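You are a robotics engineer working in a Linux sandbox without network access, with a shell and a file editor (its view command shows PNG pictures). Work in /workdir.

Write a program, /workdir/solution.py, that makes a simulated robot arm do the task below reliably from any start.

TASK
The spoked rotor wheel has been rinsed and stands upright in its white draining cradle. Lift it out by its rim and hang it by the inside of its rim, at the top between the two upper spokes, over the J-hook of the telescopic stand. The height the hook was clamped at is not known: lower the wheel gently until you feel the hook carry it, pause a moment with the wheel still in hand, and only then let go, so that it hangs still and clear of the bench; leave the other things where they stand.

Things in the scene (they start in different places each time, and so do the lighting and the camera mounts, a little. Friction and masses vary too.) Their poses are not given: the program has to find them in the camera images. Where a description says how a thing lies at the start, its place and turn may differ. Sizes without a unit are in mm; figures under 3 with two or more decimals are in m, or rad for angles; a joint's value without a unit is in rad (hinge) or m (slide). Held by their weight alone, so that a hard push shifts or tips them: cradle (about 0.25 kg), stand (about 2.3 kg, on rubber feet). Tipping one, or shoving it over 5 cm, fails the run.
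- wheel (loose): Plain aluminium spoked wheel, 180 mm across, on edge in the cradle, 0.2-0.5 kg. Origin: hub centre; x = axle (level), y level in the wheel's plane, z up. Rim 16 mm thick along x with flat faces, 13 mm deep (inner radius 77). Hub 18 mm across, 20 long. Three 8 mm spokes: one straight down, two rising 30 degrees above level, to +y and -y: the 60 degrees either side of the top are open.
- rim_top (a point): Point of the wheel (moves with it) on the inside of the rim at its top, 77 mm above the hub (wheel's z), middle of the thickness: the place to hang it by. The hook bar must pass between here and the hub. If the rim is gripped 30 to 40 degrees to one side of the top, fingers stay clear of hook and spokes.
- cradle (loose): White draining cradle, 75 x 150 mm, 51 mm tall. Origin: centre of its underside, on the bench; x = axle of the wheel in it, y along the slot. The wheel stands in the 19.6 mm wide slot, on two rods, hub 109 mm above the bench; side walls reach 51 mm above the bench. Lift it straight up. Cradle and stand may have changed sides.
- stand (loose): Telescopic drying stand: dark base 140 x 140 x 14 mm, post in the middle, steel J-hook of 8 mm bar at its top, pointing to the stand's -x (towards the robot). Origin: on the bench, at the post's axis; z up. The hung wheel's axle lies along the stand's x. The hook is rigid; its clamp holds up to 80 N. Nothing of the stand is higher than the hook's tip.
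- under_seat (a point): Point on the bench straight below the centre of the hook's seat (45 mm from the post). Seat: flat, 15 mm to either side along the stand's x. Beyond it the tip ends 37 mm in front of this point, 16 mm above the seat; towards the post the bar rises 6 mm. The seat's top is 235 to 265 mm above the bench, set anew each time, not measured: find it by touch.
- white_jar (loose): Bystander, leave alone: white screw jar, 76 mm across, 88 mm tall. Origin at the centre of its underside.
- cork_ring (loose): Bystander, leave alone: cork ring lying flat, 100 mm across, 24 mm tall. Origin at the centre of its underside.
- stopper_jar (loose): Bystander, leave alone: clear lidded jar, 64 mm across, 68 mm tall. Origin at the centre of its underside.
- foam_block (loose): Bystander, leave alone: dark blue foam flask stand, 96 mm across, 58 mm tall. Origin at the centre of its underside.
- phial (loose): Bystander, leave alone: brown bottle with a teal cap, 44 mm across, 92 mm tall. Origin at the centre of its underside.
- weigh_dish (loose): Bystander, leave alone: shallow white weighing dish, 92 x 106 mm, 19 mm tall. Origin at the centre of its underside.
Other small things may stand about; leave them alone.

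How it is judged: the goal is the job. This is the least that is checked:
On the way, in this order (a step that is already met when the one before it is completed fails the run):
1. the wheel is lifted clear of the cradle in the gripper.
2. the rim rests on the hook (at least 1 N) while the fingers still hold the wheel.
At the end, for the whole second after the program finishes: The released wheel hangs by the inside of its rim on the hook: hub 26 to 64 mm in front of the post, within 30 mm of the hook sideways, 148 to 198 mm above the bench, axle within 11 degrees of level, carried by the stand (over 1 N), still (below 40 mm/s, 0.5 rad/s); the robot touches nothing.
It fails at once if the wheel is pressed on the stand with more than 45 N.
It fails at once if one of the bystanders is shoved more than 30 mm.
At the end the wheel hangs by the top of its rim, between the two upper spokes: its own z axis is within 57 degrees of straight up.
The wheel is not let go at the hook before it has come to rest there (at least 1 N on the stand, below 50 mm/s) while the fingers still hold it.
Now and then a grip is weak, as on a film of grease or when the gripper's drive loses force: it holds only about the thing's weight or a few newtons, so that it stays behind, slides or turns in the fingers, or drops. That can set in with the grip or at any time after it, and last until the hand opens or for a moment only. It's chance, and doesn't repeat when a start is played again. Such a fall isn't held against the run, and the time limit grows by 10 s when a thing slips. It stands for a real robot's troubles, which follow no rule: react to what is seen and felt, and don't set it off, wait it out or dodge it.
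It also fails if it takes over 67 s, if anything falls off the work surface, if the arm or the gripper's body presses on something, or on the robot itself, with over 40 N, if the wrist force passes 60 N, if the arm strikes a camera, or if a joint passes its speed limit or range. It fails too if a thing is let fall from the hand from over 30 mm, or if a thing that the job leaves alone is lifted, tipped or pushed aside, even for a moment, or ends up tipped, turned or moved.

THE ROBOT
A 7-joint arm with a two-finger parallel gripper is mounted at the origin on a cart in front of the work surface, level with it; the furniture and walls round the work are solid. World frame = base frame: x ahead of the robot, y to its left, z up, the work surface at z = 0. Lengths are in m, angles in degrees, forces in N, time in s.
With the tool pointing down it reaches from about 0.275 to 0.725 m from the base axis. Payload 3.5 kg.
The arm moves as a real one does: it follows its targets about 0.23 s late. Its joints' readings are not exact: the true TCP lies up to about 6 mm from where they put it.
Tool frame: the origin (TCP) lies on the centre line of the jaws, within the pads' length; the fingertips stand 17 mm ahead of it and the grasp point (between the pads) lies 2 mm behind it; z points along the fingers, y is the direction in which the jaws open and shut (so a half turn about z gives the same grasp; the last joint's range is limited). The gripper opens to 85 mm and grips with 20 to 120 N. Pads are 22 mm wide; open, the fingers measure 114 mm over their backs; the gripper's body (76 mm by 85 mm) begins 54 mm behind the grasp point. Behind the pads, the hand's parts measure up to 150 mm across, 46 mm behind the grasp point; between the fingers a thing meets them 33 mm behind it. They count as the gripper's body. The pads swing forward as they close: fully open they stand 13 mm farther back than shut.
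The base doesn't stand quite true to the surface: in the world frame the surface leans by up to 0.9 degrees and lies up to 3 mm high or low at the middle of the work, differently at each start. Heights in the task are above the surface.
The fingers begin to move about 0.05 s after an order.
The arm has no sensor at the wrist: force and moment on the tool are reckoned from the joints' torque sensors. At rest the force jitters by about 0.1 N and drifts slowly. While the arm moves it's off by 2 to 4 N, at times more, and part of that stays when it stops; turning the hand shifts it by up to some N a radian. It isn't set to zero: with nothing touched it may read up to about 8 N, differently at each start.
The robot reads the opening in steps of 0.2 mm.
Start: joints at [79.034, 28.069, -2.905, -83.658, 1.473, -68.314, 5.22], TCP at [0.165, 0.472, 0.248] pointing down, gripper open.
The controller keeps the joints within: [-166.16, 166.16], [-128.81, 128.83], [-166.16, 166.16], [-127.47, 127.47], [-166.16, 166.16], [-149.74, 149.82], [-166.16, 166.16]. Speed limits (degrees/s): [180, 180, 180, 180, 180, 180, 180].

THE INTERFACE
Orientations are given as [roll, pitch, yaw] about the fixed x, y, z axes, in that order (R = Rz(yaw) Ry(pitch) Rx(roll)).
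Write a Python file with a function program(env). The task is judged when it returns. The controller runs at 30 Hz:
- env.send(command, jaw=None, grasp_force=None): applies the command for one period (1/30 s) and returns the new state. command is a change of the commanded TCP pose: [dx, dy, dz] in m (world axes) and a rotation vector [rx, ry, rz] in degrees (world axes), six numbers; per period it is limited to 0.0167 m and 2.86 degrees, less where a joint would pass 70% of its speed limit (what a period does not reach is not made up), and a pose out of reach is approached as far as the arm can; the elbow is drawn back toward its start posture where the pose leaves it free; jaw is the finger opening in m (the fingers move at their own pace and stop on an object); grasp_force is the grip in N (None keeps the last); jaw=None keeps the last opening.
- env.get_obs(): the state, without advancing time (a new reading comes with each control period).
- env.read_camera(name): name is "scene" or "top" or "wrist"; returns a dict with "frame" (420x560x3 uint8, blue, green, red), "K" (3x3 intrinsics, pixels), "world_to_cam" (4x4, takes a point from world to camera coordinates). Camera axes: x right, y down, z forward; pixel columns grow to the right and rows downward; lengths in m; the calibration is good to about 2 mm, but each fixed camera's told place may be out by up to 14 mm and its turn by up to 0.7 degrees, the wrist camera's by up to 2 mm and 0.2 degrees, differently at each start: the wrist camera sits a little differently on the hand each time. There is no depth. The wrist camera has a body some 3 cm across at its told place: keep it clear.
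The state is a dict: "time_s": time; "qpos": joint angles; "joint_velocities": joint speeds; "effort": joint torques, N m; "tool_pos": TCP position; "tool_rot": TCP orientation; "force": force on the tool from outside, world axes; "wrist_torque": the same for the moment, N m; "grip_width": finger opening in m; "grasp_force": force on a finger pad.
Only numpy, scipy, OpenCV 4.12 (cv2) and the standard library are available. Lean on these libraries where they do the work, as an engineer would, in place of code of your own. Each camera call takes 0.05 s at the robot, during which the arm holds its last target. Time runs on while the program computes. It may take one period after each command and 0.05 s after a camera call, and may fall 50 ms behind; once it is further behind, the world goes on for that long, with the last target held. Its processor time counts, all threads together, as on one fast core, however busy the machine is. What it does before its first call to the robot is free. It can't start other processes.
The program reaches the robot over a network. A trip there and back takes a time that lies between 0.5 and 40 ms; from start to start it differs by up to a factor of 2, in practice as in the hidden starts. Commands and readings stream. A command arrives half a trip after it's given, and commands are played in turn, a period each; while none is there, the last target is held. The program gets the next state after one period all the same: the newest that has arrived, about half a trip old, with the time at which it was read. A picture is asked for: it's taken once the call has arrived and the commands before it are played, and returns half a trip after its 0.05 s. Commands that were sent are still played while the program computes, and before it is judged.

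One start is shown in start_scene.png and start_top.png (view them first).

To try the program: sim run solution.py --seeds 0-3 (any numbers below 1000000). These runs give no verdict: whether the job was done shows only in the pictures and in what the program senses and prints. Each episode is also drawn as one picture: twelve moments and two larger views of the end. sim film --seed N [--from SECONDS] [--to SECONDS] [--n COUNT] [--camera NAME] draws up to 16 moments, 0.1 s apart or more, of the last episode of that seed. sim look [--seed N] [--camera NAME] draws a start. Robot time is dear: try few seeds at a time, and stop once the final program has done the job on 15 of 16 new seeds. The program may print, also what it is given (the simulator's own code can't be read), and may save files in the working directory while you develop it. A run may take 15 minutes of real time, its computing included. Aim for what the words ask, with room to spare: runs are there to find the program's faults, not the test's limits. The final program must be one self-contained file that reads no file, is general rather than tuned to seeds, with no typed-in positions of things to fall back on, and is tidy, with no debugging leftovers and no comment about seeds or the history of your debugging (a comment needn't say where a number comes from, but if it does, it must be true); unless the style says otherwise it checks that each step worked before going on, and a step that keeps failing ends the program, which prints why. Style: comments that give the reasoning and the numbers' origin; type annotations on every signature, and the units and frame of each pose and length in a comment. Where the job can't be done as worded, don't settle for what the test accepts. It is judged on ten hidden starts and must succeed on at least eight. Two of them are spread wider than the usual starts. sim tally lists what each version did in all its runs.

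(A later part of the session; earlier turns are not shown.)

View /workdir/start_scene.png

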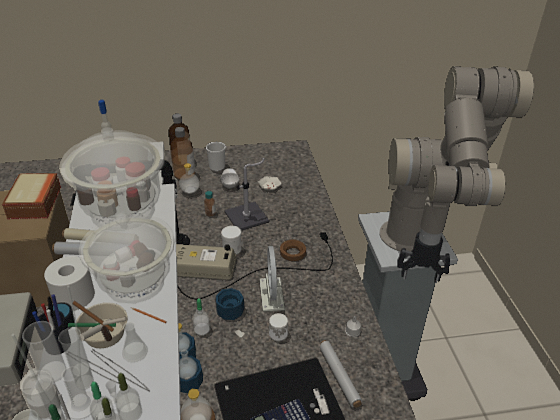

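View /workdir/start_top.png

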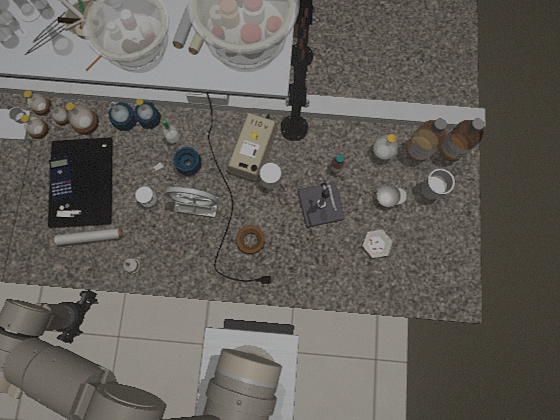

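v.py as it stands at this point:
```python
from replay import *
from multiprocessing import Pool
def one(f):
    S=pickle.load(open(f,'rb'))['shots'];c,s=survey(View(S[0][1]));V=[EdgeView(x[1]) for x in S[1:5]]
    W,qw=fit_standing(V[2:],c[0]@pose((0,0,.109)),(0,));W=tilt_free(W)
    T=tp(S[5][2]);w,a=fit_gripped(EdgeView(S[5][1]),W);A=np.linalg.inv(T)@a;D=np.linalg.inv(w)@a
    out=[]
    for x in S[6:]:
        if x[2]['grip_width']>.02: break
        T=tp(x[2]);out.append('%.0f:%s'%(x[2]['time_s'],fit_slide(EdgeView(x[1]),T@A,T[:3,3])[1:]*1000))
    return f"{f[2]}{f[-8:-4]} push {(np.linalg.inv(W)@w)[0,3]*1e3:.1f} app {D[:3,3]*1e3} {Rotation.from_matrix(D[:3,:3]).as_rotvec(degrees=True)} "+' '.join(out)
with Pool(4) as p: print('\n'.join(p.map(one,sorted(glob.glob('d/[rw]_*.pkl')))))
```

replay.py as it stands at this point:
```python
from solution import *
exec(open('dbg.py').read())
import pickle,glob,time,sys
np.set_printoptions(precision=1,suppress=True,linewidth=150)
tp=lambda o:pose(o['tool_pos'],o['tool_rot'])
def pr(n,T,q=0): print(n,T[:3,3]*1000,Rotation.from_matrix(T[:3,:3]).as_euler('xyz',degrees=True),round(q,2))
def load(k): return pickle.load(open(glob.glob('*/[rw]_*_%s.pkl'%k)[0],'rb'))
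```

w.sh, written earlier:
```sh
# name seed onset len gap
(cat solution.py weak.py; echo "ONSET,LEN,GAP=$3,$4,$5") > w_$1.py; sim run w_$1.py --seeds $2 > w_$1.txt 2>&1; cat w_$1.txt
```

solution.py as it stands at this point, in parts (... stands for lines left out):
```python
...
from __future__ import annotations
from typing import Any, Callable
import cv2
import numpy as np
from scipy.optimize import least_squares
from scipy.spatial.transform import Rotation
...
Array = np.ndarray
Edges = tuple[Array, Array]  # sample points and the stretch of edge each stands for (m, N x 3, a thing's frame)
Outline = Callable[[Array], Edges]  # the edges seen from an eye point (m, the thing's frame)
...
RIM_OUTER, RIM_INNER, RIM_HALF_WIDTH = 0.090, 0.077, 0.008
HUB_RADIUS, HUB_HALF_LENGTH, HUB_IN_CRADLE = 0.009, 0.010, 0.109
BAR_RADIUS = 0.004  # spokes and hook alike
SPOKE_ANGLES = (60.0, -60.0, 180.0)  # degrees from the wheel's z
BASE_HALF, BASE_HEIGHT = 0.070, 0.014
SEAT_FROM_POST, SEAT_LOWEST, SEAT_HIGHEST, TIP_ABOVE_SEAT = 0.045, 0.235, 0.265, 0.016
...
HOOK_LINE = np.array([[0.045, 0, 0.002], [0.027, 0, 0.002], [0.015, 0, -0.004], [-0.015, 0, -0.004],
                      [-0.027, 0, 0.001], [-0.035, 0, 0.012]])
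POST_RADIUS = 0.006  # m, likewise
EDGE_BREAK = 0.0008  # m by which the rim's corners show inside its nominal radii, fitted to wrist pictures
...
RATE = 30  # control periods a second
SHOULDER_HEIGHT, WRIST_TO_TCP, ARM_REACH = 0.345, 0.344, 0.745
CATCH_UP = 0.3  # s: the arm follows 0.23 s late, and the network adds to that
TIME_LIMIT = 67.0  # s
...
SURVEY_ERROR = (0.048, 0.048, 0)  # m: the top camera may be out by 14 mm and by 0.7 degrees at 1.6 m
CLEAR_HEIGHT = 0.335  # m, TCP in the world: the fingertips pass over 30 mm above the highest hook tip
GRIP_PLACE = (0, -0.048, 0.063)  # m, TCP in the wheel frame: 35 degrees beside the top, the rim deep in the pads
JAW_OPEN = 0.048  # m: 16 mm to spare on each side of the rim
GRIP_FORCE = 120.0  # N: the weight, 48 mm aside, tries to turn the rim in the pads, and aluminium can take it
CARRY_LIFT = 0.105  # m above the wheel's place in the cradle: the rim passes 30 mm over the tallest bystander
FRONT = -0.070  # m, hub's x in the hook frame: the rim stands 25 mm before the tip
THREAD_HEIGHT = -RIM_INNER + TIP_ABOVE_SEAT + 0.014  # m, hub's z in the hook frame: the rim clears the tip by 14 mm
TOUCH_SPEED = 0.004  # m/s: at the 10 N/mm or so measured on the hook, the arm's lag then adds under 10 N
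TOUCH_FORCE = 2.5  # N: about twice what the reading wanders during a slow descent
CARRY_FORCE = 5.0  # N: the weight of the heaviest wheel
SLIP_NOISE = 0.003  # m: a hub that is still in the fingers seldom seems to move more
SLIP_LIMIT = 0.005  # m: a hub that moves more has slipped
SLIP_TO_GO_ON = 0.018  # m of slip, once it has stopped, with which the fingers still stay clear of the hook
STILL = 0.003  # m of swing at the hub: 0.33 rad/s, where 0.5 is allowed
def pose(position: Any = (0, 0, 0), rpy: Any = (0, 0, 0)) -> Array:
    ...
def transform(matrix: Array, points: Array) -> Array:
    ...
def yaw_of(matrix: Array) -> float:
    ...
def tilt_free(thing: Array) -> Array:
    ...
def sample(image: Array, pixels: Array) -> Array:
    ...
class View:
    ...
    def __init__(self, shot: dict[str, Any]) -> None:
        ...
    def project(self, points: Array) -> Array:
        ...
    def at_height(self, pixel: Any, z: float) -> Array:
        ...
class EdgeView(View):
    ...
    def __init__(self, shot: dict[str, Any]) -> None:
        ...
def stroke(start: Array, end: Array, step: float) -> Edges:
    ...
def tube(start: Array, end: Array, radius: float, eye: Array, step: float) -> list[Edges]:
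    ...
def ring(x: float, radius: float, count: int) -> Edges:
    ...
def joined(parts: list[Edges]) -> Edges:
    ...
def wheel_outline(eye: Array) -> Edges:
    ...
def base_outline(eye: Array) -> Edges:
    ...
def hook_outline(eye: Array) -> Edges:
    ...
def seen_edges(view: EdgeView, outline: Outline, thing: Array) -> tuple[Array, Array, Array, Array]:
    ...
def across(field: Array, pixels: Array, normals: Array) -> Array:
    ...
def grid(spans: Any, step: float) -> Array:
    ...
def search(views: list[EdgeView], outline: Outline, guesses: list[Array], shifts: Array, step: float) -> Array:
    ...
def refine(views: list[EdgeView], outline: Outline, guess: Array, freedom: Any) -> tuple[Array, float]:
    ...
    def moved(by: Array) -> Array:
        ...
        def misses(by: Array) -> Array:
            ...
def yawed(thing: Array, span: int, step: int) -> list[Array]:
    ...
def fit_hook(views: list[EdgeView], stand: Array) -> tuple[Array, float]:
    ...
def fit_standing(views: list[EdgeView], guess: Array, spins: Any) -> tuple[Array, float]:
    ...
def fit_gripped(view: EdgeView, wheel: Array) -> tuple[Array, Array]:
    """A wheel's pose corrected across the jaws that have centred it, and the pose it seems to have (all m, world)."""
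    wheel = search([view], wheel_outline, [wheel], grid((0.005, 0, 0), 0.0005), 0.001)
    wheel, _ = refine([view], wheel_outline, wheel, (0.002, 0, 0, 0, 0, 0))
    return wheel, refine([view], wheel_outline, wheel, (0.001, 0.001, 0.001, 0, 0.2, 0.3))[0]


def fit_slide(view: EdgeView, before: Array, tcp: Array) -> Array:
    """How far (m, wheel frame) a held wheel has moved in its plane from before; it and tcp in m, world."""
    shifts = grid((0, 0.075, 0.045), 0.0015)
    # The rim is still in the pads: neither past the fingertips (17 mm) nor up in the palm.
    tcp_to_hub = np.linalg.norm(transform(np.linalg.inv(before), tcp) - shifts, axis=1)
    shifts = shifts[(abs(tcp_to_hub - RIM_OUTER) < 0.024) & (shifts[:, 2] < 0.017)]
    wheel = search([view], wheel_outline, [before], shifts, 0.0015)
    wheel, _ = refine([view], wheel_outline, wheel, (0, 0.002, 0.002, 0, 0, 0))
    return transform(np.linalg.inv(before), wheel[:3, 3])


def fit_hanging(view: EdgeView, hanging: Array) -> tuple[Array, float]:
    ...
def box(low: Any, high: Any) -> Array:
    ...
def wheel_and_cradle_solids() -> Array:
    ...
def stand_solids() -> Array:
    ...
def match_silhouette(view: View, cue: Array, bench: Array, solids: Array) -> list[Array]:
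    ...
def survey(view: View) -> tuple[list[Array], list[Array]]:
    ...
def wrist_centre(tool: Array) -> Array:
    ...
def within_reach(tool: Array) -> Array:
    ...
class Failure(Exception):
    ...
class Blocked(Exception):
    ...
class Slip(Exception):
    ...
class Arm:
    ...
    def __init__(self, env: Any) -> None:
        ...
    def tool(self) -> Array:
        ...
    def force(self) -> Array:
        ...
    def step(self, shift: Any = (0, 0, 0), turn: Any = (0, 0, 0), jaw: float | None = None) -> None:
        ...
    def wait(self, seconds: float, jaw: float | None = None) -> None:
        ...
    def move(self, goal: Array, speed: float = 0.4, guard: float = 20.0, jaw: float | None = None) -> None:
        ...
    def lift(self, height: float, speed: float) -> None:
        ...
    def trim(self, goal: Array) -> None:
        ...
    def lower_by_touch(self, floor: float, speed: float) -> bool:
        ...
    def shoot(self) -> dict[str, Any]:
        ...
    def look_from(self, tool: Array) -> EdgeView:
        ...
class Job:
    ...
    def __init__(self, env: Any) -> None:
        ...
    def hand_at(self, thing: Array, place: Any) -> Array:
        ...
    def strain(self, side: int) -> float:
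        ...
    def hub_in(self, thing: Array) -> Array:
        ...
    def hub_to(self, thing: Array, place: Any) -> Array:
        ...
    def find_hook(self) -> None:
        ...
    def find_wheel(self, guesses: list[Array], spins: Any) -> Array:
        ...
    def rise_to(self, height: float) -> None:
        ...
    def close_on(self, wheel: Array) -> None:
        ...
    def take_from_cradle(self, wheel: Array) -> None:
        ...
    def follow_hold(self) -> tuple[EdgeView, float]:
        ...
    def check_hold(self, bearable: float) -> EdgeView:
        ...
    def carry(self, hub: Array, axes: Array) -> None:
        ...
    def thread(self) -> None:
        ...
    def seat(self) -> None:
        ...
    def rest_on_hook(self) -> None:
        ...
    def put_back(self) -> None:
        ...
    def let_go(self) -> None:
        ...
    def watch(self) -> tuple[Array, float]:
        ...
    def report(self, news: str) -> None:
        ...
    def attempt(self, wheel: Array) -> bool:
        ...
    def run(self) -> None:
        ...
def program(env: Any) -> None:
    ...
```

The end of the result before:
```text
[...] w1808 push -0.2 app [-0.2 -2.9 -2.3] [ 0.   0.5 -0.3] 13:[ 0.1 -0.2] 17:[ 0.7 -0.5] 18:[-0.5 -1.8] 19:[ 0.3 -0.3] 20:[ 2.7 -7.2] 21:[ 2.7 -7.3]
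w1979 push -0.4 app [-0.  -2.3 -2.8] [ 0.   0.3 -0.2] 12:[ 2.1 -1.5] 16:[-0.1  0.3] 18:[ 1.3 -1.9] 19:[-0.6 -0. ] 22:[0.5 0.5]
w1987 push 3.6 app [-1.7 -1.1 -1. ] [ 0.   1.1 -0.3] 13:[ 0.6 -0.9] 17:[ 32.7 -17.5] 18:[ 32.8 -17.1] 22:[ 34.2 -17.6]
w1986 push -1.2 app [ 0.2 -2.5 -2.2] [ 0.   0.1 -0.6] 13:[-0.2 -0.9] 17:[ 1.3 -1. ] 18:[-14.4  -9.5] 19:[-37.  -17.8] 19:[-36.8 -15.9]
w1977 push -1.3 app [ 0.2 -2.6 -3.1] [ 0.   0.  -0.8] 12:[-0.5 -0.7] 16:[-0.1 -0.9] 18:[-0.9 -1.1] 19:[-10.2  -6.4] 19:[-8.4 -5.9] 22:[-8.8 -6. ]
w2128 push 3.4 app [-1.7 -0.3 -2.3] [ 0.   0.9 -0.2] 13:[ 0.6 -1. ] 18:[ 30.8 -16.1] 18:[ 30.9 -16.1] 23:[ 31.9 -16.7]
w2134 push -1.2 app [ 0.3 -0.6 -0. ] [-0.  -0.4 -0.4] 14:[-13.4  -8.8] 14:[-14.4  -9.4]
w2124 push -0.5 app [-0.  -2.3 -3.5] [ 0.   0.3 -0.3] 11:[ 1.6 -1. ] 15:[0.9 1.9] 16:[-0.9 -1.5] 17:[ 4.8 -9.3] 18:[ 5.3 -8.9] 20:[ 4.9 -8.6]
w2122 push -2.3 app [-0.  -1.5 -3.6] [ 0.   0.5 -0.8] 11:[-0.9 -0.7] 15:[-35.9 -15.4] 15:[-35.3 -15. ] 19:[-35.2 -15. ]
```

```bash
cd /workdir; python3 - <<'E'
def rep(s,a,b):
    assert s.count(a)==1,(s.count(a),a); return s.replace(a,b)
v=open('vis.py').read()
a=v.index("    wheel = search([view], wheel_outline, [wheel], grid((0.005, 0, 0)");b=v.index("def fit_slide")
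v=v[:a]+'''    apparent = search([view], wheel_outline, [wheel], grid((0.005, 0, 0), 0.0005), 0.001)
    apparent, _ = refine([view], wheel_outline, apparent, (0.002, 0.001, 0.001, 0, 0.2, 0.3))
    return wheel @ pose((transform(np.linalg.inv(wheel), apparent[:3, 3])[0], 0, 0)), apparent


'''+v[b:]
open('vis.py','w').write(v)
E
cat head.py vis.py coarse.py act.py > solution.py; export OMP_NUM_THREADS=1 OPENBLAS_NUM_THREADS=1; python3 v.py | cut -c1-190; unset OMP_NUM_THREADS OPENBLAS_NUM_THREADS
sh w.sh E 10 2.6 99 0.01583 & sh w.sh F 12 7.5 99 0.018 & wait; cat solution.py | sed -n '/^class Failure/,$p'
```

```text
r1518 push -0.5 app [-0.  -1.7 -3.2] [ 0.   0.6 -0. ] 11:[ 0.2 -0.3] 15:[ 0.8 -1. ] 17:[ 1.1 -2.3] 18:[ 0.8 -0.8] 21:[0.3 0.3]
r1520 push -0.2 app [ 0.  -2.  -3.4] [ 0.   0.2 -0.4] 12:[-0.6 -0.6] 16:[-0.3 -0.8] 18:[-1.2 -1.4] 19:[-0.8 -0.4] 22:[0.2 0.1]
r1516 push -1.4 app [-0.  -1.9 -3.5] [ 0.   0.7 -0.5] 11:[-0.2 -0.3] 15:[-0.9 -0.3] 16:[-1.2 -1.7] 17:[-0.4 -0.3] 20:[0.3 0.2]
r1522 push -0.9 app [-0.  -2.6 -3.1] [-0.  -0.  -0.6] 12:[-0.4 -0.8] 16:[-0.5 -0.7] 18:[-1.  -1.3] 19:[-0.4 -0.3] 22:[0.7 0.3]
r1550 push -1.0 app [ 0.  -2.6 -2.2] [ 0.   0.2 -0.4] 13:[ 1.3 -1.1] 17:[-0.4 -0.5] 18:[-1.1 -1.4] 19:[-0.1 -0. ] 22:[0.7 0.2]
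r1553 push -0.4 app [ 0.  -1.8 -2.7] [ 0.   0.5 -0.1] 13:[-0.6 -0. ] 17:[-0.5 -0.3] 18:[-1.5 -1.8] 19:[-0.7  0. ] 23:[0.  0.3]
r1569 push -0.2 app [ 0.  -2.3 -2.9] [ 0.   0.3 -0.1] 12:[ 2.5 -1.3] 16:[-0.1  0.3] 17:[ 1.8 -1.9] 19:[0.  0.2] 21:[0.8 0.9]
r1566 push 1.7 app [ 0.  -0.6 -1.6] [ 0.   1.  -0.3] 13:[ 0.5 -0.8] 18:[ 3.4 -0.1] 19:[-0.3  0. ] 21:[ 0.3 -0.4] 22:[1.3 1.4]
w1664 push -1.1 app [ 0.  -1.5 -3.4] [ 0.   0.6 -0.4] 11:[-9.9 -9. ] 11:[-13.7  -9.1]
w1688 push -0.1 app [ 0.  -2.  -3.5] [ 0.   0.2 -0.3] 12:[-0.5 -0.7] 16:[-3.1 -7.4] 16:[-4.6 -5.7] 20:[-4.5 -5.8]
w1728 push -0.4 app [ 0.  -1.6 -3.1] [-0.   0.6  0. ] 11:[ 1.1 -0.9] 15:[-4.8 -5.1] 16:[-7.7 -8. ] 20:[-42.  -18.7]
w1754 push -0.9 app [ 0.  -2.8 -3.4] [ 0.   0.  -0.6] 12:[-0.3 -0.6] 16:[-0.9 -0.7] 17:[-0.7 -1. ] 18:[-0.8 -0.2] 20:[-8.1 -5.9] 20:[-8.2 -6.1]
w1782 push 1.4 app [-0.   2.  -5.4] [ 0.   0.2 -0.7] 13:[ 0.9 -4.3] 17:[ 38.8 -20.4] 18:[ 34.3 -18.7] 22:[ 34.2 -19.3]
w1808 push -0.5 app [ 0.  -2.9 -2.3] [ 0.   0.5 -0.3] 13:[ 0.3 -0.2] 17:[ 0.7 -0.6] 18:[-0.5 -1.8] 19:[ 0.3 -0.3] 20:[ 2.7 -7.2] 21:[ 2.8 -7.3]
w1979 push -0.4 app [ 0.  -2.4 -2.8] [ 0.   0.3 -0.2] 12:[ 2.  -1.5] 16:[-0.1  0.3] 18:[ 1.2 -1.9] 19:[-0.6 -0.1] 22:[0.5 0.5]
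w1987 push 1.7 app [ 0.  -0.7 -1.7] [ 0.   1.1 -0.3] 13:[ 0.6 -0.9] 17:[ 32.2 -16.9] 18:[ 32.2 -16.7] 22:[ 33.6 -17.4]
w1986 push -1.1 app [ 0.  -2.5 -2.2] [ 0.   0.1 -0.5] 13:[-0.1 -0.8] 17:[ 1.3 -0.9] 18:[ -9.5 -12. ] 19:[-36.9 -17.8] 19:[-36.8 -15.8]
w1977 push -1.1 app [ 0.  -2.6 -3. ] [ 0.   0.  -0.8] 12:[-0.5 -0.7] 16:[-0.1 -0.9] 18:[-0.8 -1.1] 19:[-10.3  -6.5] 19:[-8.4 -5.9] 22:[-8.8 -6. ]
w2128 push 1.8 app [ 0.  -1.  -1.4] [ 0.   1.1 -0.3] 13:[4. 0.] 18:[ 31.5 -16.7] 18:[ 31.6 -16.6] 23:[ 32.6 -17.4]
w2134 push -0.9 app [ 0.  -0.6 -0.1] [-0.  -0.4 -0.4] 14:[-13.4  -8.7] 14:[-14.4  -9.3]
w2124 push -0.6 app [ 0.  -2.2 -3.4] [ 0.   0.4 -0.3] 11:[-0.3 -0.4] 15:[0.9 1.9] 16:[-0.9 -1.6] 17:[ 4.9 -9.4] 18:[ 5.3 -8.9] 20:[ 4.9 -8.6]
w2122 push -2.5 app [ 0.  -1.3 -3.3] [ 0.   0.5 -0.8] 11:[-1.  -0.8] 15:[-35.8 -15.4] 15:[-35.2 -15. ] 19:[-35.3 -15. ]
seed 12: ran (39.96 s, 3.13 s of it while the program computed)
  peaks (forces smoothed over 0.04 s; joint_speed as a share of its limit): {'wrist_N': 6.01, 'joint_speed': 0.44}
  printed:
    /workdir/d/w_1799224742071_2304.pkl
      3.5 s: hook seen at [0.424 0.33  0.257] m, 84% of its outline
      6.9 s: wheel seen at [ 0.439 -0.165  0.112] m, 80% of its outline
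       weak at 16.7
     22.5 s: the wheel has moved 15 mm in the fingers
     22.5 s: the wheel needs a new grip
     28.1 s: the wheel hangs 45 mm before the post, swinging 6.0 mm
     35.4 s: the hook carries the wheel
     38.2 s: the wheel hangs 44 mm before the post, swinging 1.4 mm
     38.2 s: done
    [(13.9, 117.2), (17.1, 0.0), (17.9, 0.0), (17.9, 0.0), (17.9, 0.0), (17.9, 0.0), (17.9, 0.0), (17.9, 0.0), (17.9, 0.0), (17.9, 0.0), (17.9, 0.0), (17.9, 0.0), (17.9, 0.0), (17.9, 0.0), (17.9, 0.0), (17.9, 0.0), (17.9, 0.0), (17.9, 0.1), (17.9, 0.0), (17.9, 0.0)]
seed 12 drawn, picture: /workdir/pics/film_43_12.png
1 run
seed 10: ran (56.48 s, 3.01 s of it while the program computed)
  peaks (forces smoothed over 0.04 s; joint_speed as a share of its limit): {'wrist_N': 16.7, 'joint_speed': 0.49}
  printed:
    /workdir/d/w_1799224742361_2307.pkl
      5.4 s: hook seen at [0.508 0.283 0.251] m, 91% of its outline
      9.3 s: wheel seen at [ 0.664 -0.292  0.111] m, 81% of its outline
       weak at 14.3583
     17.6 s: the wheel has moved 35 mm in the fingers
     17.6 s: the wheel needs a new grip
     37.2 s: wheel seen at [ 0.665 -0.29   0.11 ] m, 73% of its outline
     45.1 s: the wheel has moved 14 mm in the fingers
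     51.6 s: the hook carries the wheel
     54.3 s: the wheel hangs 44 mm before the post, swinging 1.5 mm
     54.3 s: done
    [(13.9, 117.0), (15.6, 19.6), (15.9, 7.7), (15.9, 7.4), (15.9, 7.2), (15.9, 7.1), (15.9, 6.9), (15.9, 6.9), (15.9, 6.8), (15.9, 6.8), (15.9, 6.8), (15.9, 6.8), (15.9, 6.8), (15.9, 6.8), (15.9, 6.8), (15.9, 6.8), (15.9, 6.8), (15.9, 6.8), (15.9, 6.8), (15.9, 6.8)]
seed 10 drawn, picture: /workdir/pics/film_44_10.png
1 run
class Failure(Exception):
    """A step has failed for good."""


class Blocked(Exception):
    """A motion met something unexpected, or missed what it expected."""


class Slip(Exception):
    """The wheel has moved in the fingers or left them."""


class Arm:
    """Smooth, guarded motion on top of the incremental command interface."""

    def __init__(self, env: Any) -> None:
        self.env = env
        self.state = env.get_obs()
        self.target = self.tool  # the commanded TCP pose (m, world)
        self.holding = False

    @property
    def tool(self) -> Array:
        """The measured TCP pose (m, world)."""
        return pose(self.state["tool_pos"], self.state["tool_rot"])

    @property
    def force(self) -> Array:
        """The force on the tool (N, world), offset included."""
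        return np.array(self.state["force"])

    def step(self, shift: Any = (0, 0, 0), turn: Any = (0, 0, 0), jaw: float | None = None) -> None:
        """One period: shift (m, world) and turn (rotation vector, degrees, world) the target; jaw in m."""
        self.state = self.env.send(np.r_[shift, turn].astype(float), jaw=jaw, grasp_force=GRIP_FORCE)
        self.target = pose(shift) @ self.target
        self.target[:3, :3] = Rotation.from_rotvec(turn, degrees=True).as_matrix() @ self.target[:3, :3]
        if self.holding and self.state["grip_width"] < RIM_HALF_WIDTH:
            self.holding = False
            raise Slip("the fingers have closed on nothing")

    def wait(self, seconds: float, jaw: float | None = None) -> None:
        """Hold the target for a while; jaw is an opening in m."""
        for _ in range(round(seconds * RATE)):
            self.step(jaw=jaw)

    def move(self, goal: Array, speed: float = 0.4, guard: float = 20.0, jaw: float | None = None) -> None:
        """Go straight to goal (m, world) at up to speed (m/s); give up if guard (N) opposes the motion."""
        shift = goal[:3, 3] - self.target[:3, 3]
        turn = Rotation.from_matrix(goal[:3, :3] @ self.target[:3, :3].T).as_rotvec(degrees=True)
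        # A half-cosine profile peaks at pi/2 times its mean speed; 75 degrees/s is under the command limit.
        seconds = max(0.3, np.pi / 2 * max(np.linalg.norm(shift) / speed, np.linalg.norm(turn) / 75))
        heading, free = shift / (np.linalg.norm(shift) + 1e-9), self.force
        for share in np.diff(-np.cos(np.linspace(0, np.pi, int(np.ceil(seconds * RATE)) + 1))) / 2:
            self.step(share * shift, share * turn, jaw)
            if (free - self.force) @ heading > guard:
                self.move(pose(-0.01 * heading) @ self.tool, speed=0.3, guard=np.inf)
                raise Blocked("the arm met something on its way")

    def lift(self, height: float, speed: float) -> None:
        """Go straight up by height (m, world z) at up to speed (m/s)."""
        self.move(pose((0, 0, height)) @ self.target, speed)

    def trim(self, goal: Array) -> None:
        """From near rest, take out the few mm by which the arm misses goal (m, world)."""
        self.target = self.tool
        self.move(goal, speed=0.05)

    def lower_by_touch(self, floor: float, speed: float) -> bool:
        """Sink at speed (m/s) until something bears the load (True) or the TCP is down to floor (m, world z)."""
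        # The reading's offset changes with the motion, so the zero is taken during the descent itself.
        readings: list[float] = []
        while self.target[2, 3] > floor:
            for _ in range(2 if readings else 6):
                self.step((0, 0, -speed / RATE))
                readings.append(self.force[2])
            free = np.median(readings[-2 * RATE:])
            if readings[-1] - free > TOUCH_FORCE:
                # On a real contact the force goes on rising as the lagging arm catches up; noise does not.
                self.wait(0.3)
                if self.force[2] - free > CARRY_FORCE:
                    return True
        return False

    def shoot(self) -> dict[str, Any]:
        """A wrist picture, with the state brought up to the same moment."""
        shot = self.env.read_camera("wrist")
        self.state = self.env.get_obs()
        return shot

    def look_from(self, tool: Array) -> EdgeView:
        """The wrist picture from a tool pose (m, world), or from the nearest within reach."""
        self.move(within_reach(tool))
        self.wait(CATCH_UP)
        return EdgeView(self.shoot())


class Job:
    """The steps of the task, and what is known about the scene."""

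    def __init__(self, env: Any) -> None:
        self.arm = Arm(env)
        self.cradles, self.stands = survey(View(env.read_camera("top")))
        self.side = min((1, -1), key=self.strain)  # 1: the rim is gripped on its -y side, -1: on its +y side
        self.hook = np.eye(4)  # m, world
        self.home = np.eye(4)  # the wheel standing upright in its cradle (m, world)
        self.gripped = np.eye(4)  # the wheel as the fingers closed on it (m, tool frame)
        self.apparent = np.eye(4)  # the same as the edge-on wrist picture shows it (m, tool frame)
        self.slid = np.zeros(3)  # how far the hub has moved in the fingers since (m, frame of self.gripped)
        self.over_hook = False  # whether the hook passes through the wheel

    def hand_at(self, thing: Array, place: Any) -> Array:
        """Tool pose (m, world) pointing down a thing's z, jaws along its x; place in m, thing's frame, for side 1."""
        x, y, z = place
        return thing @ pose((x, self.side * y, z), (180, 0, 90 * self.side))

    def strain(self, side: int) -> float:
        """How far gripping on a side goes into the margins of reach and of the last joint (0: not at all)."""
        worst = 0.0
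        for thing, x, z in ((self.cradles[0], 0.0, 0.24), (self.stands[0], -SEAT_FROM_POST, 0.29)):
            tcp = transform(thing, np.array([x, side * GRIP_PLACE[1], z]))
            # With the tool down, the last joint makes up the difference between the arm's bearing and the tool's yaw.
            last_joint = abs(np.degrees(np.arctan2(tcp[1], tcp[0])) - yaw_of(thing) - 90 * side)
            worst = max(worst, (last_joint - 140) / 25, (np.linalg.norm(tcp) - ARM_REACH + 0.02) / 0.03)
        return worst

    def hub_in(self, thing: Array) -> Array:
        """Where the held wheel's hub is (m, the frame of thing, a pose in the world)."""
        return transform(np.linalg.inv(thing) @ self.arm.tool @ self.gripped, self.slid)

    def hub_to(self, thing: Array, place: Any) -> Array:
        """Tool pose (m, world) that puts the held wheel's hub at place (m, thing's frame), axle along its x."""
        return thing @ pose(np.subtract(place, self.slid)) @ np.linalg.inv(self.gripped)

    def find_hook(self) -> None:
        """Measure the hook's pose, trying the likely places of the stand in turn."""
        for guess in self.stands:
            # One view from the side and one from straight above give the hook's height as well.
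            views = [self.arm.look_from(self.hand_at(guess, (-0.04, y, CLEAR_HEIGHT))) for y in (0.06, -0.075)]
            self.hook, found = fit_hook(views, guess)
            if found > 0.45:
                self.report(f"hook seen at {np.round(self.hook[:3, 3], 3)} m, {found:.0%} of its outline")
                return
        raise Failure("the stand and its hook were not found")

    def find_wheel(self, guesses: list[Array], spins: Any) -> Array:
        """The pose (m, world) of the wheel near one of guesses (m, world), turned by one of spins (degrees)."""
        for guess in guesses:
            if np.linalg.norm((guess - self.hook)[:2, 3]) < 0.15:
                continue  # that is the stand, and the fingers would meet its hook
            self.rise_to(CLEAR_HEIGHT)
            # From in front the face and spokes show; from above, the axle's place and heading.
            # The camera sits 21 mm beside the jaws' middle, which the first place allows for.
            places = (-0.14 + 0.021 * self.side, -0.035, CLEAR_HEIGHT - HUB_IN_CRADLE), (-0.01 * self.side, -0.048, 0.16)
            wheel, found = fit_standing([self.arm.look_from(self.hand_at(guess, p)) for p in places], guess, spins)
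            if found > 0.38:
                self.home = tilt_free(wheel)
                self.report(f"wheel seen at {np.round(wheel[:3, 3], 3)} m, {found:.0%} of its outline")
                return wheel
        raise Failure("no wheel was found standing in the cradle")

    def rise_to(self, height: float) -> None:
        """Raise the TCP to height (m, world z) if it is lower."""
        gap = height - self.arm.target[2, 3]
        if gap > 0.005:
            self.arm.move(within_reach(pose((0, 0, gap)) @ self.arm.target), 0.25)

    def close_on(self, wheel: Array) -> None:
        """Come down on the rim of a wheel (m, world) and grip it."""
        arm, grip = self.arm, self.hand_at(wheel, GRIP_PLACE)
        arm.move(within_reach(grip @ pose((0, 0, -0.05))), 0.25, jaw=JAW_OPEN)
        arm.move(grip, 0.12, guard=10)
        arm.wait(CATCH_UP + 0.2)
        arm.trim(grip)
        arm.wait(0.2)
        for _ in range(round(1.5 * RATE)):
            arm.step(jaw=0.0)
            if arm.state["grasp_force"] > 0.9 * GRIP_FORCE:
                break
        arm.wait(0.1)
        if abs(arm.state["grip_width"] - 2 * RIM_HALF_WIDTH) > 0.005:
            raise Slip("the fingers did not close on the rim")
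        arm.holding = True

    def take_from_cradle(self, wheel: Array) -> None:
        """Grip the wheel (m, world) and lift it clear of the cradle."""
        arm = self.arm
        # A wheel that a slip has turned is gripped with the hand leaning likewise, as far as the arm
        # reaches, so that it comes upright again with the hand.
        spin = Rotation.from_matrix((np.linalg.inv(self.home) @ wheel)[:3, :3]).as_euler("xyz", degrees=True)[0]
        leans = [self.home @ pose(rpy=(a, 0, 0)) for a in np.linspace(spin, 0, 8) if 5 < abs(a) < 36]
        wheel = next((lean for lean in leans if np.linalg.norm(
            wrist_centre(pose((0, 0, 0.06)) @ self.hand_at(lean, GRIP_PLACE))) < ARM_REACH), self.home)
        self.close_on(wheel)
        # The pads have centred the rim, so this picture shows the camera's own error across the jaws. Along
        # the wheel's plane it is less exact than the two views before, and serves only to compare with.
        wheel, apparent = fit_gripped(EdgeView(arm.shoot()), wheel)
        self.gripped, self.apparent = np.linalg.inv(arm.tool) @ wheel, np.linalg.inv(arm.tool) @ apparent
        self.slid = np.zeros(3)
        # Fingers that close off centre take up the slot's play and then push the cradle along.
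        pushed = transform(np.linalg.inv(self.home), wheel[:3, 3])[0]
        self.home = self.home @ pose((pushed - np.clip(pushed, -0.001, 0.001), 0, 0))
        arm.lift(0.014, 0.05)  # still in the slot, where a wheel that stays behind comes to no harm
        self.check_hold(0.0)
        arm.lift(0.036, 0.12)  # the walls reach 32 mm up the rim
        self.rise_to(arm.target[2, 3] + CARRY_LIFT - 0.05)

    def follow_hold(self) -> tuple[EdgeView, float]:
        """Bring self.slid up to date; give the picture and how far (m) the hub has moved since the last look."""
        arm = self.arm
        arm.wait(CATCH_UP)
        view = EdgeView(arm.shoot())
        slid = fit_slide(view, arm.tool @ self.apparent, arm.tool[:3, 3])
        moved = float(np.linalg.norm(slid - self.slid))
        self.slid = slid if np.linalg.norm(slid) > SLIP_NOISE else np.zeros(3)
        return view, moved

    def check_hold(self, bearable: float) -> EdgeView:
        """Make sure that the wheel has not slipped, or has stopped within bearable (m); give the picture."""
        view, moved = self.follow_hold()
        if moved > SLIP_LIMIT:
            self.report(f"the wheel has moved {1000 * moved:.0f} mm in the fingers")
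            if np.linalg.norm(self.slid) > bearable or self.follow_hold()[1] > SLIP_LIMIT:
                raise Slip("the wheel needs a new grip")
        return view

    def carry(self, hub: Array, axes: Array) -> None:
        """Carry the hub to a point (m, world), axle as in axes (a pose, world), round the front of the hook."""
        start, end = self.hub_in(self.hook), transform(np.linalg.inv(self.hook), hub)
        if max(start[0], end[0]) > FRONT + 0.01:
            beside = np.copysign(RIM_OUTER + 0.045, start[1] + end[1])
            height = self.home[2, 3] + CARRY_LIFT - self.hook[2, 3]
            self.arm.move(within_reach(self.hub_to(self.hook, (FRONT, beside, height))), 0.35)
        self.arm.move(within_reach(self.hub_to(pose(hub, (0, 0, yaw_of(axes))), (0, 0, 0))), 0.35)

    def thread(self) -> None:
        """Bring the wheel before the hook and pass it over the tip to above the seat."""
        arm = self.arm
        front = transform(self.hook, np.array([FRONT, 0, THREAD_HEIGHT]))
        self.carry(np.array([*front[:2], max(front[2], self.home[2, 3] + CARRY_LIFT)]), self.hook)
        arm.move(self.hub_to(self.hook, (FRONT, 0, THREAD_HEIGHT)), 0.15)
        view = self.check_hold(SLIP_TO_GO_ON)
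        # Seen again with the arm nearly as it will stand at the seat, the joints' errors cancel.
        hook, found = refine([view], hook_outline, self.hook, (0.001, 0.002, 0.0003, 0, 0, 0))
        if found > 0.4:
            self.hook = hook
        arm.move(self.hub_to(self.hook, (FRONT, 0, THREAD_HEIGHT)), 0.08)
        # About 6 N at the hook would begin to tip the stand (2.3 kg, 70 mm to its edge, 250 mm up).
        try:
            self.over_hook = True
            arm.move(self.hub_to(self.hook, (0, 0, THREAD_HEIGHT)), 0.1, guard=7)
        except Blocked:
            arm.move(self.hub_to(self.hook, (FRONT, 0, THREAD_HEIGHT)), 0.1)
            self.over_hook = False
            raise
        self.check_hold(SLIP_TO_GO_ON)

    def seat(self) -> None:
        """Lower the wheel until the hook is felt to carry it, and pause there."""
        arm = self.arm
        hover = (0, 0, -RIM_INNER + 0.007)  # m, hook frame: the seat is seen to about 3 mm
        arm.move(self.hub_to(self.hook, hover), 0.06, guard=8)
        self.check_hold(SLIP_TO_GO_ON)
        # The hub must be straight under the hook: each mm aside leaves a swing of about 0.11 rad/s.
        arm.trim(self.hub_to(self.hook, hover))
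        felt = arm.lower_by_touch(arm.target[2, 3] - 0.017, TOUCH_SPEED)
        self.check_hold(0.0)
        if not felt:
            raise Blocked("the hook was not felt where it was seen")
        arm.wait(0.3)
        self.report("the hook carries the wheel")

    def rest_on_hook(self) -> None:
        """Set a wheel that has slipped down on the hook, as near centred as the fingers leave room for."""
        arm = self.arm
        self.follow_hold()
        # The TCP stays 28 mm from the bar, so that the fingers cannot land on it.
        tcp_beside_hub = self.side * self.slid[1] - GRIP_PLACE[1]
        aside = -self.side * max(0.0, 0.028 - tcp_beside_hub)
        contact = -BAR_RADIUS - np.sqrt((RIM_INNER - BAR_RADIUS) ** 2 - aside ** 2)  # the hub's height
        arm.move(self.hub_to(self.hook, (0, aside, max(self.hub_in(self.hook)[2], contact))), 0.05)
        floor = self.hub_to(self.hook, (0, aside, contact))[2, 3] - 0.006
        arm.lower_by_touch(floor, 2 * TOUCH_SPEED)
        arm.wait(0.5)

    def put_back(self) -> None:
        """Stand a wheel that has slipped in its cradle again."""
        arm = self.arm
        self.follow_hold()
        height = self.hub_in(self.home)[2]
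        if height > 0.03:  # out of the slot, which leaves under 2 mm on either side of the rim
            self.carry(self.home[:3, 3] + [0, 0, CARRY_LIFT], self.home)
            for aside in (0.0, 0.0025, -0.0025):
                arm.move(self.hub_to(self.home, (aside, 0, 0.045)), 0.12, guard=10)
                arm.wait(CATCH_UP)
                self.follow_hold()
                arm.trim(self.hub_to(self.home, (aside, 0, 0.040)))
                if not arm.lower_by_touch(arm.target[2, 3] - 0.018, 3 * TOUCH_SPEED):
                    break
                arm.move(pose((0, 0, 0.008)) @ arm.target, 0.05, guard=np.inf)  # it has come down on a wall
                arm.wait(CATCH_UP)
            else:
                raise Failure("the wheel does not go back into the cradle's slot")
            arm.move(pose((0, 0, -0.014)) @ arm.target, 0.05, guard=10)
            depth = 0.013
        else:
            depth = max(height, 0.014) + 0.002  # at least back down the trial lift
        arm.lower_by_touch(arm.target[2, 3] - depth, 3 * TOUCH_SPEED)
        arm.wait(CATCH_UP)

    def let_go(self) -> None:
        """Open the fingers gently and draw them back off the rim."""
        arm = self.arm
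        arm.holding = False
        for jaw in np.linspace(max(arm.state["grip_width"], 0.004), JAW_OPEN, 18):
            arm.step(jaw=jaw)
        arm.wait(0.15)
        arm.move(arm.target @ pose((0, 0, -0.035)), 0.12)
        arm.move(within_reach(pose((0, 0, 0.04)) @ arm.target), 0.15)

    def watch(self) -> tuple[Array, float]:
        """The hanging wheel's pose at rest (m, world) and the amplitude of its hub's swing (m, hook's y)."""
        arm, hanging = self.arm, self.hook @ pose((0, 0, -RIM_INNER))
        arm.move(within_reach(self.hand_at(hanging, (0, -0.035, 0.155))), 0.15)  # both ends of the rim in view
        arm.wait(0.2)
        shots = []
        for _ in range(4):  # a quarter of the swing's period (about 0.8 s) apart
            shots.append(arm.shoot())
            arm.wait(0.1)
        hubs, shares = zip(*(fit_hanging(EdgeView(shot), hanging) for shot in shots))
        if np.median(shares) < 0.3:
            raise Failure("the wheel is not to be seen on the hook")
        along, swing = np.median(hubs, 0)[0], np.sqrt(2) * np.std(hubs, 0)[1]
        self.report(f"the wheel hangs {1000 * (SEAT_FROM_POST - along):.0f} mm before the post, "
                    f"swinging {1000 * swing:.1f} mm")
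        return hanging @ pose((along, 0, 0)), float(swing)

    def report(self, news: str) -> None:
        """Print a line with the time."""
        print(f"{self.arm.state['time_s']:5.1f} s: {news}")

    def attempt(self, wheel: Array) -> bool:
        """Grip the wheel (m, world), hang it and let go; False if it had to be set down or was lost on the way."""
        try:
            if self.over_hook:
                self.close_on(wheel)
                self.follow_hold()
                self.arm.lift(0.007, 0.04)
                self.check_hold(0.0)
            else:
                self.take_from_cradle(wheel)
                self.thread()
            self.seat()
            seated = True
        except (Slip, Blocked) as trouble:
            self.report(str(trouble))
            seated = False
            try:
                if self.arm.holding and self.over_hook:
                    self.rest_on_hook()
                elif self.arm.holding:
                    self.put_back()
            except Slip as loss:
                self.report(str(loss))
        self.let_go()
        return seated

    def run(self) -> None:
        """Do the task, gripping the wheel afresh after a slip."""
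        arm = self.arm
        # A yaw of 0 on the way makes the hand take the turn that the last joint's range allows.
        start = arm.target[:3, 3]
        arm.move(pose((*start[:2], CLEAR_HEIGHT), (180, 0, yaw_of(arm.target) if self.side > 0 else 0)), 0.3)
        self.find_hook()
        wheel = self.find_wheel([cradle @ pose((0, 0, HUB_IN_CRADLE)) for cradle in self.cradles], (0,))
        for _ in range(4):
            seated = self.attempt(wheel)
            if not self.over_hook:
                wheel = self.find_wheel([self.home], self.side * np.arange(-70, 41, 5))
                continue
            wheel, swing = self.watch()
            if seated and swing <= STILL:
                self.report("done")
                return
            # A swing dies away only slowly, so the wheel is gripped and seated again, which takes about 11 s.
            if arm.state["time_s"] > TIME_LIMIT - 13:
                raise Failure("the wheel is on the hook, but no time is left to seat it again")
        raise Failure("the wheel could not be hung in four tries")


def program(env: Any) -> None:
    """Hang the wheel on the hook, or print why that could not be done."""
    try:
        Job(env).run()
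    except (Failure, Blocked) as reason:
        print(f"stopped: {reason}")
```

```bash
cd /workdir; cat > v.py <<'E'
from replay import *
for k,a,b in ((2122,30.2,34),(2307,41,45.2),(1728,11.2,15.5)):
    d=load(k);print(k)
    for c,j,o in d['log'][::3]:
        if a<o['time_s']<b: print('%.2f'%o['time_s'],o['tool_pos']*1e3,o['tool_rot'],o['force'],np.round(o['wrist_torque']*100),round(o['grip_width']*1e3,1),round(o['grasp_force'],1))
E
python3 v.py; sim film --seed 10 --from 41.3 --to 45 --n 16 --camera wrist
```

```text
2122
30.29 [ 516.6 -149.8  200.3] [179.9  26.3 112.3] [ 1.7  2.2 -4.6] [ 56.  13. -10.] 14.1 117.1
30.51 [ 516.5 -149.9  201. ] [180.   26.3 112.3] [ 2.3  3.  -4.7] [ 60.   9. -16.] 14.1 117.1
30.61 [ 516.5 -149.9  201.1] [180.   26.3 112.3] [ 2.3  3.1 -4.8] [ 60.   9. -15.] 14.1 117.1
30.71 [ 515.9 -149.9  202.8] [-179.9   26.3  112.4] [ 2.1  3.3 -5.4] [ 65.  12. -15.] 14.1 117.1
30.81 [ 515.9 -150.3  209.2] [-179.9   26.3  112.3] [ 2.4  1.7 -4.3] [ 62.  11. -18.] 14.1 117.1
30.91 [ 516.3 -150.8  219.1] [180.   26.4 112.2] [ 2.6  1.1 -4.9] [ 45.   8. -19.] 14.1 117.1
31.01 [ 517.  -149.9  228.3] [179.8  26.4 112.2] [ 2.2  1.1 -4. ] [ 48.   9. -13.] 14.1 117.1
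31.11 [ 517.1 -149.4  234.1] [179.8  26.3 112.3] [ 2.2  1.8 -4.7] [ 54.   9. -11.] 14.1 117.1
31.21 [ 515.5 -149.7  240.9] [-179.8   26.2  112.4] [ 1.3  1.6 -6.1] [ 60.  20. -13.] 14.1 117.0
31.31 [ 515.6 -150.   256.1] [-179.8   26.3  112.4] [ 1.2  0.2 -5.4] [44. 17. -9.] 14.1 117.1
31.41 [ 516.9 -150.1  274.4] [179.9  26.3 112.2] [ 2.1  1.3 -2.2] [ 55.   9. -13.] 14.1 117.1
31.51 [ 517.2 -149.6  285.8] [179.7  26.3 112. ] [ 2.1 -0.2 -3.2] [ 35.   6. -13.] 14.1 117.1
31.61 [ 514.8 -146.1  288.7] [179.8  25.8 111.6] [ 0.8 -0.  -2.5] [46. 17. -7.] 14.1 117.0
31.71 [ 512.  -136.1  289.1] [179.7  24.8 110.6] [ 1.5 -0.5 -4.2] [ 34.  13. -13.] 14.1 117.0
31.81 [ 508.9 -119.3  288.9] [179.3  23.3 109. ] [ 0.7 -0.7 -3.2] [37. 16. -4.] 14.1 117.0
31.91 [504.3 -97.  288. ] [178.9  21.3 106.9] [ 2.9 -0.4 -4.6] [ 24.   1. -20.] 14.1 117.0
32.01 [498.9 -69.6 286.7] [178.4  18.7 104.4] [ 3.4 -1.  -3.3] [ 24.  -3. -23.] 14.1 117.0
32.11 [492.7 -38.9 285.1] [178.1  15.8 101.7] [ 2.3 -1.8 -4.3] [  7.   2. -19.] 14.1 117.0
32.21 [486.   -6.4 283.4] [177.9  12.8  98.9] [ 1.5 -2.  -3.5] [  7.   4. -15.] 14.1 117.0
32.31 [479.2  25.7 281.8] [178.    9.8  96.2] [ 1.4 -1.2 -2.8] [ 10.   4. -13.] 14.1 117.0
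32.41 [472.6  55.8 280.3] [178.1   6.9  93.7] [ 2.4 -1.1 -3.1] [  3.  -2. -22.] 14.1 117.0
32.51 [466.8  81.9 279.1] [178.4   4.5  91.5] [ 0.6 -2.4 -3.9] [-13.   7. -12.] 14.1 117.0
32.61 [462.  102.7 278.2] [178.7   2.6  89.7] [ 1.5 -3.2 -3.5] [-14.   2. -22.] 14.1 117.0
32.71 [458.6 117.  277.6] [179.    1.3  88.6] [ 0.6 -2.3 -2.6] [ -3.   9. -16.] 14.1 116.7
32.81 [457.1 125.  277.6] [179.1   0.6  87.8] [ 2.1 -1.8 -6.8] [-70.   3. -22.] 14.4 84.5
32.91 [456.9 135.5 278.5] [179.1   0.3  87.3] [ 2.  -6.  -4.3] [-69.   5. -29.] 13.9 118.7
33.01 [457.9 156.  279.2] [179.1  -0.1  87.1] [-0.1 -5.4 -4.4] [-42.  12. -16.] 13.9 118.9
33.11 [459.7 182.9 279. ] [179.2  -0.1  87.2] [ 1.5 -4.8 -5.5] [-53.   8. -24.] 13.9 118.9
33.21 [461.6 212.6 278.7] [179.2  -0.1  87.3] [ 1.4 -3.6 -4. ] [-28.   3. -21.] 13.9 118.9
33.31 [462.7 238.7 278.1] [179.3  -0.2  87.5] [ 2.4 -2.6 -4.2] [-17.  -2. -27.] 13.9 118.9
33.41 [463.1 254.9 277.6] [179.3  -0.2  87.5] [ 1.6 -2.5 -5.7] [-26.   6. -23.] 13.9 118.9
33.51 [463.5 260.3 277.2] [179.3  -0.1  87.4] [ 0.6 -2.6 -4.7] [-30.   6. -13.] 13.9 118.9
33.61 [463.7 261.9 276.5] [179.3   0.   87.2] [-0.  -3.3 -4.3] [-32.   6. -10.] 13.9 118.9
33.71 [463.5 263.1 275.8] [179.3   0.1  87.2] [ 1.1 -3.6 -4.8] [-38.   3. -18.] 13.9 118.9
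33.81 [463.7 264.6 275.6] [179.2   0.   87.3] [ 1.  -3.2 -4.6] [-34.   4. -14.] 13.9 118.9
2307
41.07 [ 669.  -241.9  189.6] [179.9   0.  -95.9] [ 5.8  5.7 -0.4] [   7.  103. -147.] 13.9 117.0
41.17 [ 669.3 -242.   197.2] [179.9  -0.  -95.9] [ 4.6  5.2 -0.2] [   9.   89. -124.] 13.9 117.0
41.27 [ 669.7 -242.5  207.3] [-180.    -0.1  -95.9] [ 4.8  5.2 -0.1] [ -24.  109. -145.] 13.9 110.3
41.37 [ 670.5 -242.2  215.6] [-179.9   -0.   -95.9] [ 5.2  4.  -0. ] [ -31.   87. -133.] 13.6 117.9
41.47 [ 669.7 -241.4  220.2] [-180.     0.   -95.8] [ 6.1  5.2 -1.2] [ -23.   82. -145.] 13.6 117.8
41.57 [ 666.3 -239.7  228. ] [179.8   0.  -95.7] [ 7.1  6.6 -1.6] [   0.  110. -166.] 13.6 117.6
41.67 [ 661.8 -238.9  245.9] [180.   -0.1 -95.8] [ 5.6  5.4 -1.4] [ -12.   75. -136.] 13.6 117.7
41.77 [ 656.9 -237.9  264.5] [-179.7   -0.2  -95.9] [5.4 5.8 1.6] [  -3.  104. -149.] 13.6 117.8
41.87 [ 653.9 -236.3  274.2] [-179.6   -0.1  -95.9] [6.4 4.9 0.5] [ -20.   99. -154.] 13.6 117.8
41.97 [ 650.4 -232.1  274.7] [-180.     0.1  -95.8] [ 6.5  5.6 -0.1] [   6.  108. -151.] 13.6 117.8
42.07 [ 646.3 -227.5  274.7] [179.8   0.1 -95.8] [ 6.3  3.3 -1.1] [ -10.   89. -132.] 13.6 117.9
42.17 [ 641.6 -218.3  275.9] [179.9   0.  -95.6] [6.5 3.7 0.4] [   7.  103. -136.] 13.6 117.9
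42.27 [ 635.4 -204.5  276.6] [179.9   0.  -95.2] [7.5 4.5 1.4] [  16.  124. -153.] 13.6 117.9
42.37 [ 627.1 -187.1  277.2] [179.9  -0.  -94.9] [ 5.5  3.6 -0.1] [   6.   88. -119.] 13.6 117.9
42.47 [ 617.2 -166.1  277.6] [179.9  -0.1 -94.4] [ 6.9  5.5 -0.8] [ -20.   93. -157.] 13.6 117.9
42.57 [ 605.6 -142.1  277.9] [179.9  -0.1 -94. ] [6.1 5.4 1.8] [  15.  121. -147.] 13.6 117.9
42.67 [ 592.8 -115.6  278.2] [179.9  -0.1 -93.5] [5.9 5.  0.6] [   6.  106. -140.] 13.6 117.9
42.77 [579.  -87.  278.5] [179.9  -0.1 -93. ] [7.  4.1 0.3] [   9.  113. -142.] 13.6 117.9
42.87 [564.4 -57.2 278.7] [179.9  -0.1 -92.4] [6.9 5.9 1.8] [  15.  133. -163.] 13.6 117.8
42.97 [549.4 -26.6 278.9] [180.   -0.  -91.9] [6.1 6.  0.4] [  -2.  108. -152.] 13.6 117.8
43.07 [534.4   4.1 279. ] [-180.    -0.   -91.3] [6.3 5.2 1.3] [  19.  127. -146.] 13.6 117.8
43.17 [519.5  34.1 279.1] [-180.    -0.   -90.7] [5.9 5.1 0.1] [   8.  105. -139.] 13.6 117.8
43.27 [505.2  63.  279.1] [-180.     0.   -90.2] [ 6.   5.4 -0.2] [   1.  105. -142.] 13.6 117.8
43.37 [491.7  90.1 279.1] [-179.9    0.   -89.6] [6.2 5.7 0.6] [  11.  119. -146.] 13.6 117.8
43.47 [479.3 114.9 279.1] [-179.9    0.   -89.1] [ 6.   6.  -0.1] [   1.  108. -149.] 13.6 117.8
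43.57 [468.2 136.8 279.1] [-179.9    0.1  -88.7] [6.  5.  2.3] [  41.  145. -132.] 13.6 117.8
43.67 [458.8 155.5 279.1] [-179.9    0.1  -88.3] [ 6.8  5.6 -0.9] [  -0.  107. -150.] 13.6 117.8
43.77 [451.2 170.5 279. ] [-179.9    0.1  -88. ] [7.5 6.7 0.1] [  -3.  131. -175.] 13.6 117.8
43.87 [445.8 181.5 278.9] [-179.9    0.1  -87.8] [6.7 5.4 1.1] [  23.  137. -145.] 13.6 117.8
43.97 [442.5 188.1 278.9] [-179.9    0.1  -87.7] [6.5 6.2 0.7] [   9.  125. -155.] 13.6 117.8
44.07 [440.4 192.7 278.1] [-180.    -0.   -87.9] [5.6 4.4 1.4] [ -11.  140. -155.] 13.6 117.9
44.17 [439.7 205.4 277.5] [180.    0.  -88.1] [5.3 3.1 1.5] [   3.  125. -127.] 13.6 117.8
44.27 [439.3 227.  277.3] [179.9   0.  -88.1] [5.4 4.5 0.8] [ -10.  112. -140.] 13.6 117.8
44.37 [438.4 255.6 277.2] [179.9   0.  -87.9] [ 6.1  5.1 -0.1] [  -6.  104. -144.] 13.6 117.8
44.47 [437.2 284.8 276.8] [179.9   0.1 -87.7] [5.  6.8 1.1] [  14.  111. -140.] 13.6 117.7
44.57 [435.7 308.1 276.1] [179.8   0.1 -87.6] [4.8 7.2 0.6] [  25.  104. -129.] 13.6 117.7
44.67 [434.9 320.4 275.5] [179.8   0.1 -87.6] [5.7 7.5 1.1] [  15.  122. -151.] 13.6 117.7
44.77 [434.3 324.9 273.6] [179.8   0.  -87.6] [6.2 6.3 1.8] [  14.  131. -153.] 13.6 117.8
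44.87 [434.7 326.9 270.4] [179.9  -0.  -87.6] [6.7 6.7 1.3] [  14.  132. -162.] 13.6 117.7
44.97 [435.6 327.  268.3] [-180.    -0.1  -87.7] [6.4 6.  0.9] [   2.  117. -152.] 13.6 117.8
45.07 [435.  327.6 266.9] [180.   -0.1 -87.8] [6.  7.2 1.2] [  -2.  126. -167.] 13.6 117.8
1728
11.22 [ 404.2 -333.2  189.1] [179.9   0.   55.8] [-0.7  3.8 -3.8] [45. 19.  9.] 13.9 117.3
11.46 [ 404.2 -333.2  189.8] [180.    0.   55.8] [-0.7  3.9 -3.5] [41. 19.  9.] 13.9 117.3
11.56 [ 404.2 -333.2  190. ] [179.9   0.   55.8] [-0.6  3.9 -3.7] [43. 19. 10.] 13.9 117.3
11.66 [ 403.8 -332.9  190.9] [-180.     0.    55.8] [-0.5  3.5 -4.2] [33. 17. 12.] 13.9 117.3
11.76 [ 403.7 -332.8  195.5] [-179.9    0.    55.8] [-0.3  5.  -4. ] [50. 11. 24.] 13.9 117.3
11.86 [ 404.1 -333.2  204.2] [180.    0.   55.8] [-1.3  4.  -4.3] [53. 31. -2.] 13.9 117.3
11.96 [ 404.6 -333.5  214. ] [179.9   0.   55.8] [-1.2  4.6 -4. ] [64. 31.  5.] 13.9 117.4
12.06 [ 404.8 -333.7  221.3] [179.8   0.   55.8] [-1.7  4.8 -3. ] [54. 33. -4.] 13.9 117.4
12.16 [ 403.9 -332.8  226.7] [-180.     0.    55.8] [-1.6  4.2 -6.3] [68. 40. -3.] 13.9 117.3
12.26 [ 403.4 -332.5  239.2] [-179.8    0.    55.8] [-1.1  4.  -4.8] [43. 25.  6.] 13.9 117.3
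12.36 [ 404.3 -333.3  257.6] [180.    0.   55.8] [-1.4  3.5 -1.4] [10. 23. -5.] 13.9 117.3
12.46 [ 405.2 -334.   272. ] [179.7   0.   55.8] [-0.6  4.4 -1.1] [33. 11. 12.] 13.9 117.3
12.56 [ 404.7 -332.4  277.3] [179.8   0.   55.8] [ 0.7  3.6 -2. ] [18. -8. 27.] 13.9 117.3
12.66 [ 405.1 -329.   279.5] [179.8   0.   56.1] [-0.5  1.9 -3.6] [20. 18.  6.] 13.9 117.3
12.76 [ 405.8 -319.8  280.4] [-180.     0.    56.8] [-0.2  2.6 -3. ] [16.  8. 21.] 13.9 117.3
12.86 [ 408.  -307.1  280.7] [-180.     0.    57.8] [-1.3  4.3 -3.8] [51. 28. 10.] 13.9 117.3
12.96 [ 410.9 -290.8  281.1] [180.    0.   59.1] [-0.5  3.3 -3.5] [31. 15. 14.] 13.9 117.3
13.06 [ 414.  -271.3  281.5] [180.    0.   60.6] [-0.8  2.8 -4.8] [44. 27. 13.] 13.9 117.4
13.16 [ 417.8 -248.2  281.7] [180.    0.   62.4] [-0.8  4.  -3.1] [34. 14. 20.] 13.9 117.4
13.26 [ 422.  -222.3  281.9] [179.9   0.   64.5] [-2.6  3.2 -2.5] [ 11.  34. -12.] 13.9 117.4
13.36 [ 426.6 -193.8  282.1] [179.9   0.   66.7] [-2.5  3.6 -2.6] [22. 34. -3.] 13.9 117.4
13.46 [ 431.4 -163.3  282.2] [179.9   0.   69.2] [-1.5  4.  -3.1] [32. 22. 15.] 13.9 117.4
13.56 [ 436.5 -131.2  282.4] [179.9   0.   71.7] [-2.1  2.6 -2.4] [ 2. 21. -4.] 13.9 117.4
13.66 [441.6 -98.1 282.5] [179.9   0.   74.4] [-3.3  4.4 -1.9] [24. 35.  0.] 13.9 117.4
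13.76 [446.8 -64.5 282.6] [179.9   0.   77. ] [-3.2  4.7 -2.1] [30. 31. 10.] 13.9 117.4
13.86 [452.3 -30.9 282.6] [179.8   0.   79.7] [-1.9  3.7 -2.7] [28. 24. 15.] 13.9 117.4
13.96 [456.2   2.  282.3] [179.9   0.   82.4] [-3.9  4.8 -4.2] [50. 59. 15.] 13.9 117.4
14.06 [461.   33.7 283.1] [179.8   0.   84.9] [-2.9  5.7 -2.6] [54. 29. 37.] 13.9 117.4
14.16 [465.6  63.8 283.1] [179.8   0.   87.3] [-3.9  5.6 -2.5] [53. 46. 24.] 13.9 117.4
14.26 [469.6  91.8 283. ] [179.8   0.   89.5] [-3.5  5.  -3.9] [59. 54. 25.] 13.9 117.4
14.36 [473.3 117.2 283. ] [179.8   0.   91.5] [-2.7  5.3 -3.7] [62. 41. 42.] 13.9 117.4
14.46 [476.4 139.5 282.9] [179.9   0.   93.3] [-4.8  6.  -2.9] [58. 58. 30.] 13.9 117.4
14.56 [479.4 158.3 282.7] [179.9   0.   94.8] [-4.6  5.4 -2.2] [47. 47. 25.] 13.9 117.4
14.66 [482.1 173.1 282.1] [179.9   0.1  95.9] [-3.8  4.7 -2.3] [38. 31. 24.] 13.9 117.4
14.76 [483.8 183.8 281.6] [-180.     0.1   96.7] [-3.6  4.7 -2.2] [37. 27. 27.] 13.9 117.4
14.86 [484.8 190.5 281.5] [-180.     0.1   97.2] [-4.9  5.4 -1.3] [40. 37. 33.] 13.9 117.4
14.96 [485.3 194.6 281.2] [180.    0.   97.6] [-4.5  6.6 -2.1] [65. 40. 48.] 13.9 117.4
15.06 [485.6 194.2 280.5] [-180.     0.2   97.6] [-3.9  5.  -2.1] [44. 33. 42.] 13.9 117.4
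15.16 [485.4 194.5 279.2] [-179.9    0.2   97.6] [-3.8  5.7 -2. ] [51. 27. 51.] 13.9 117.4
15.26 [485.5 195.3 278.4] [-180.     0.1   97.6] [-4.1  5.7 -1.2] [73. 24. 48.] 13.9 117.3
15.48 [485.6 195.7 278.1] [-180.     0.1   97.6] [-4.1  5.  -2.9] [36. 38. 57.] 13.8 118.9
picture: /workdir/pics/part_2_10.png
```

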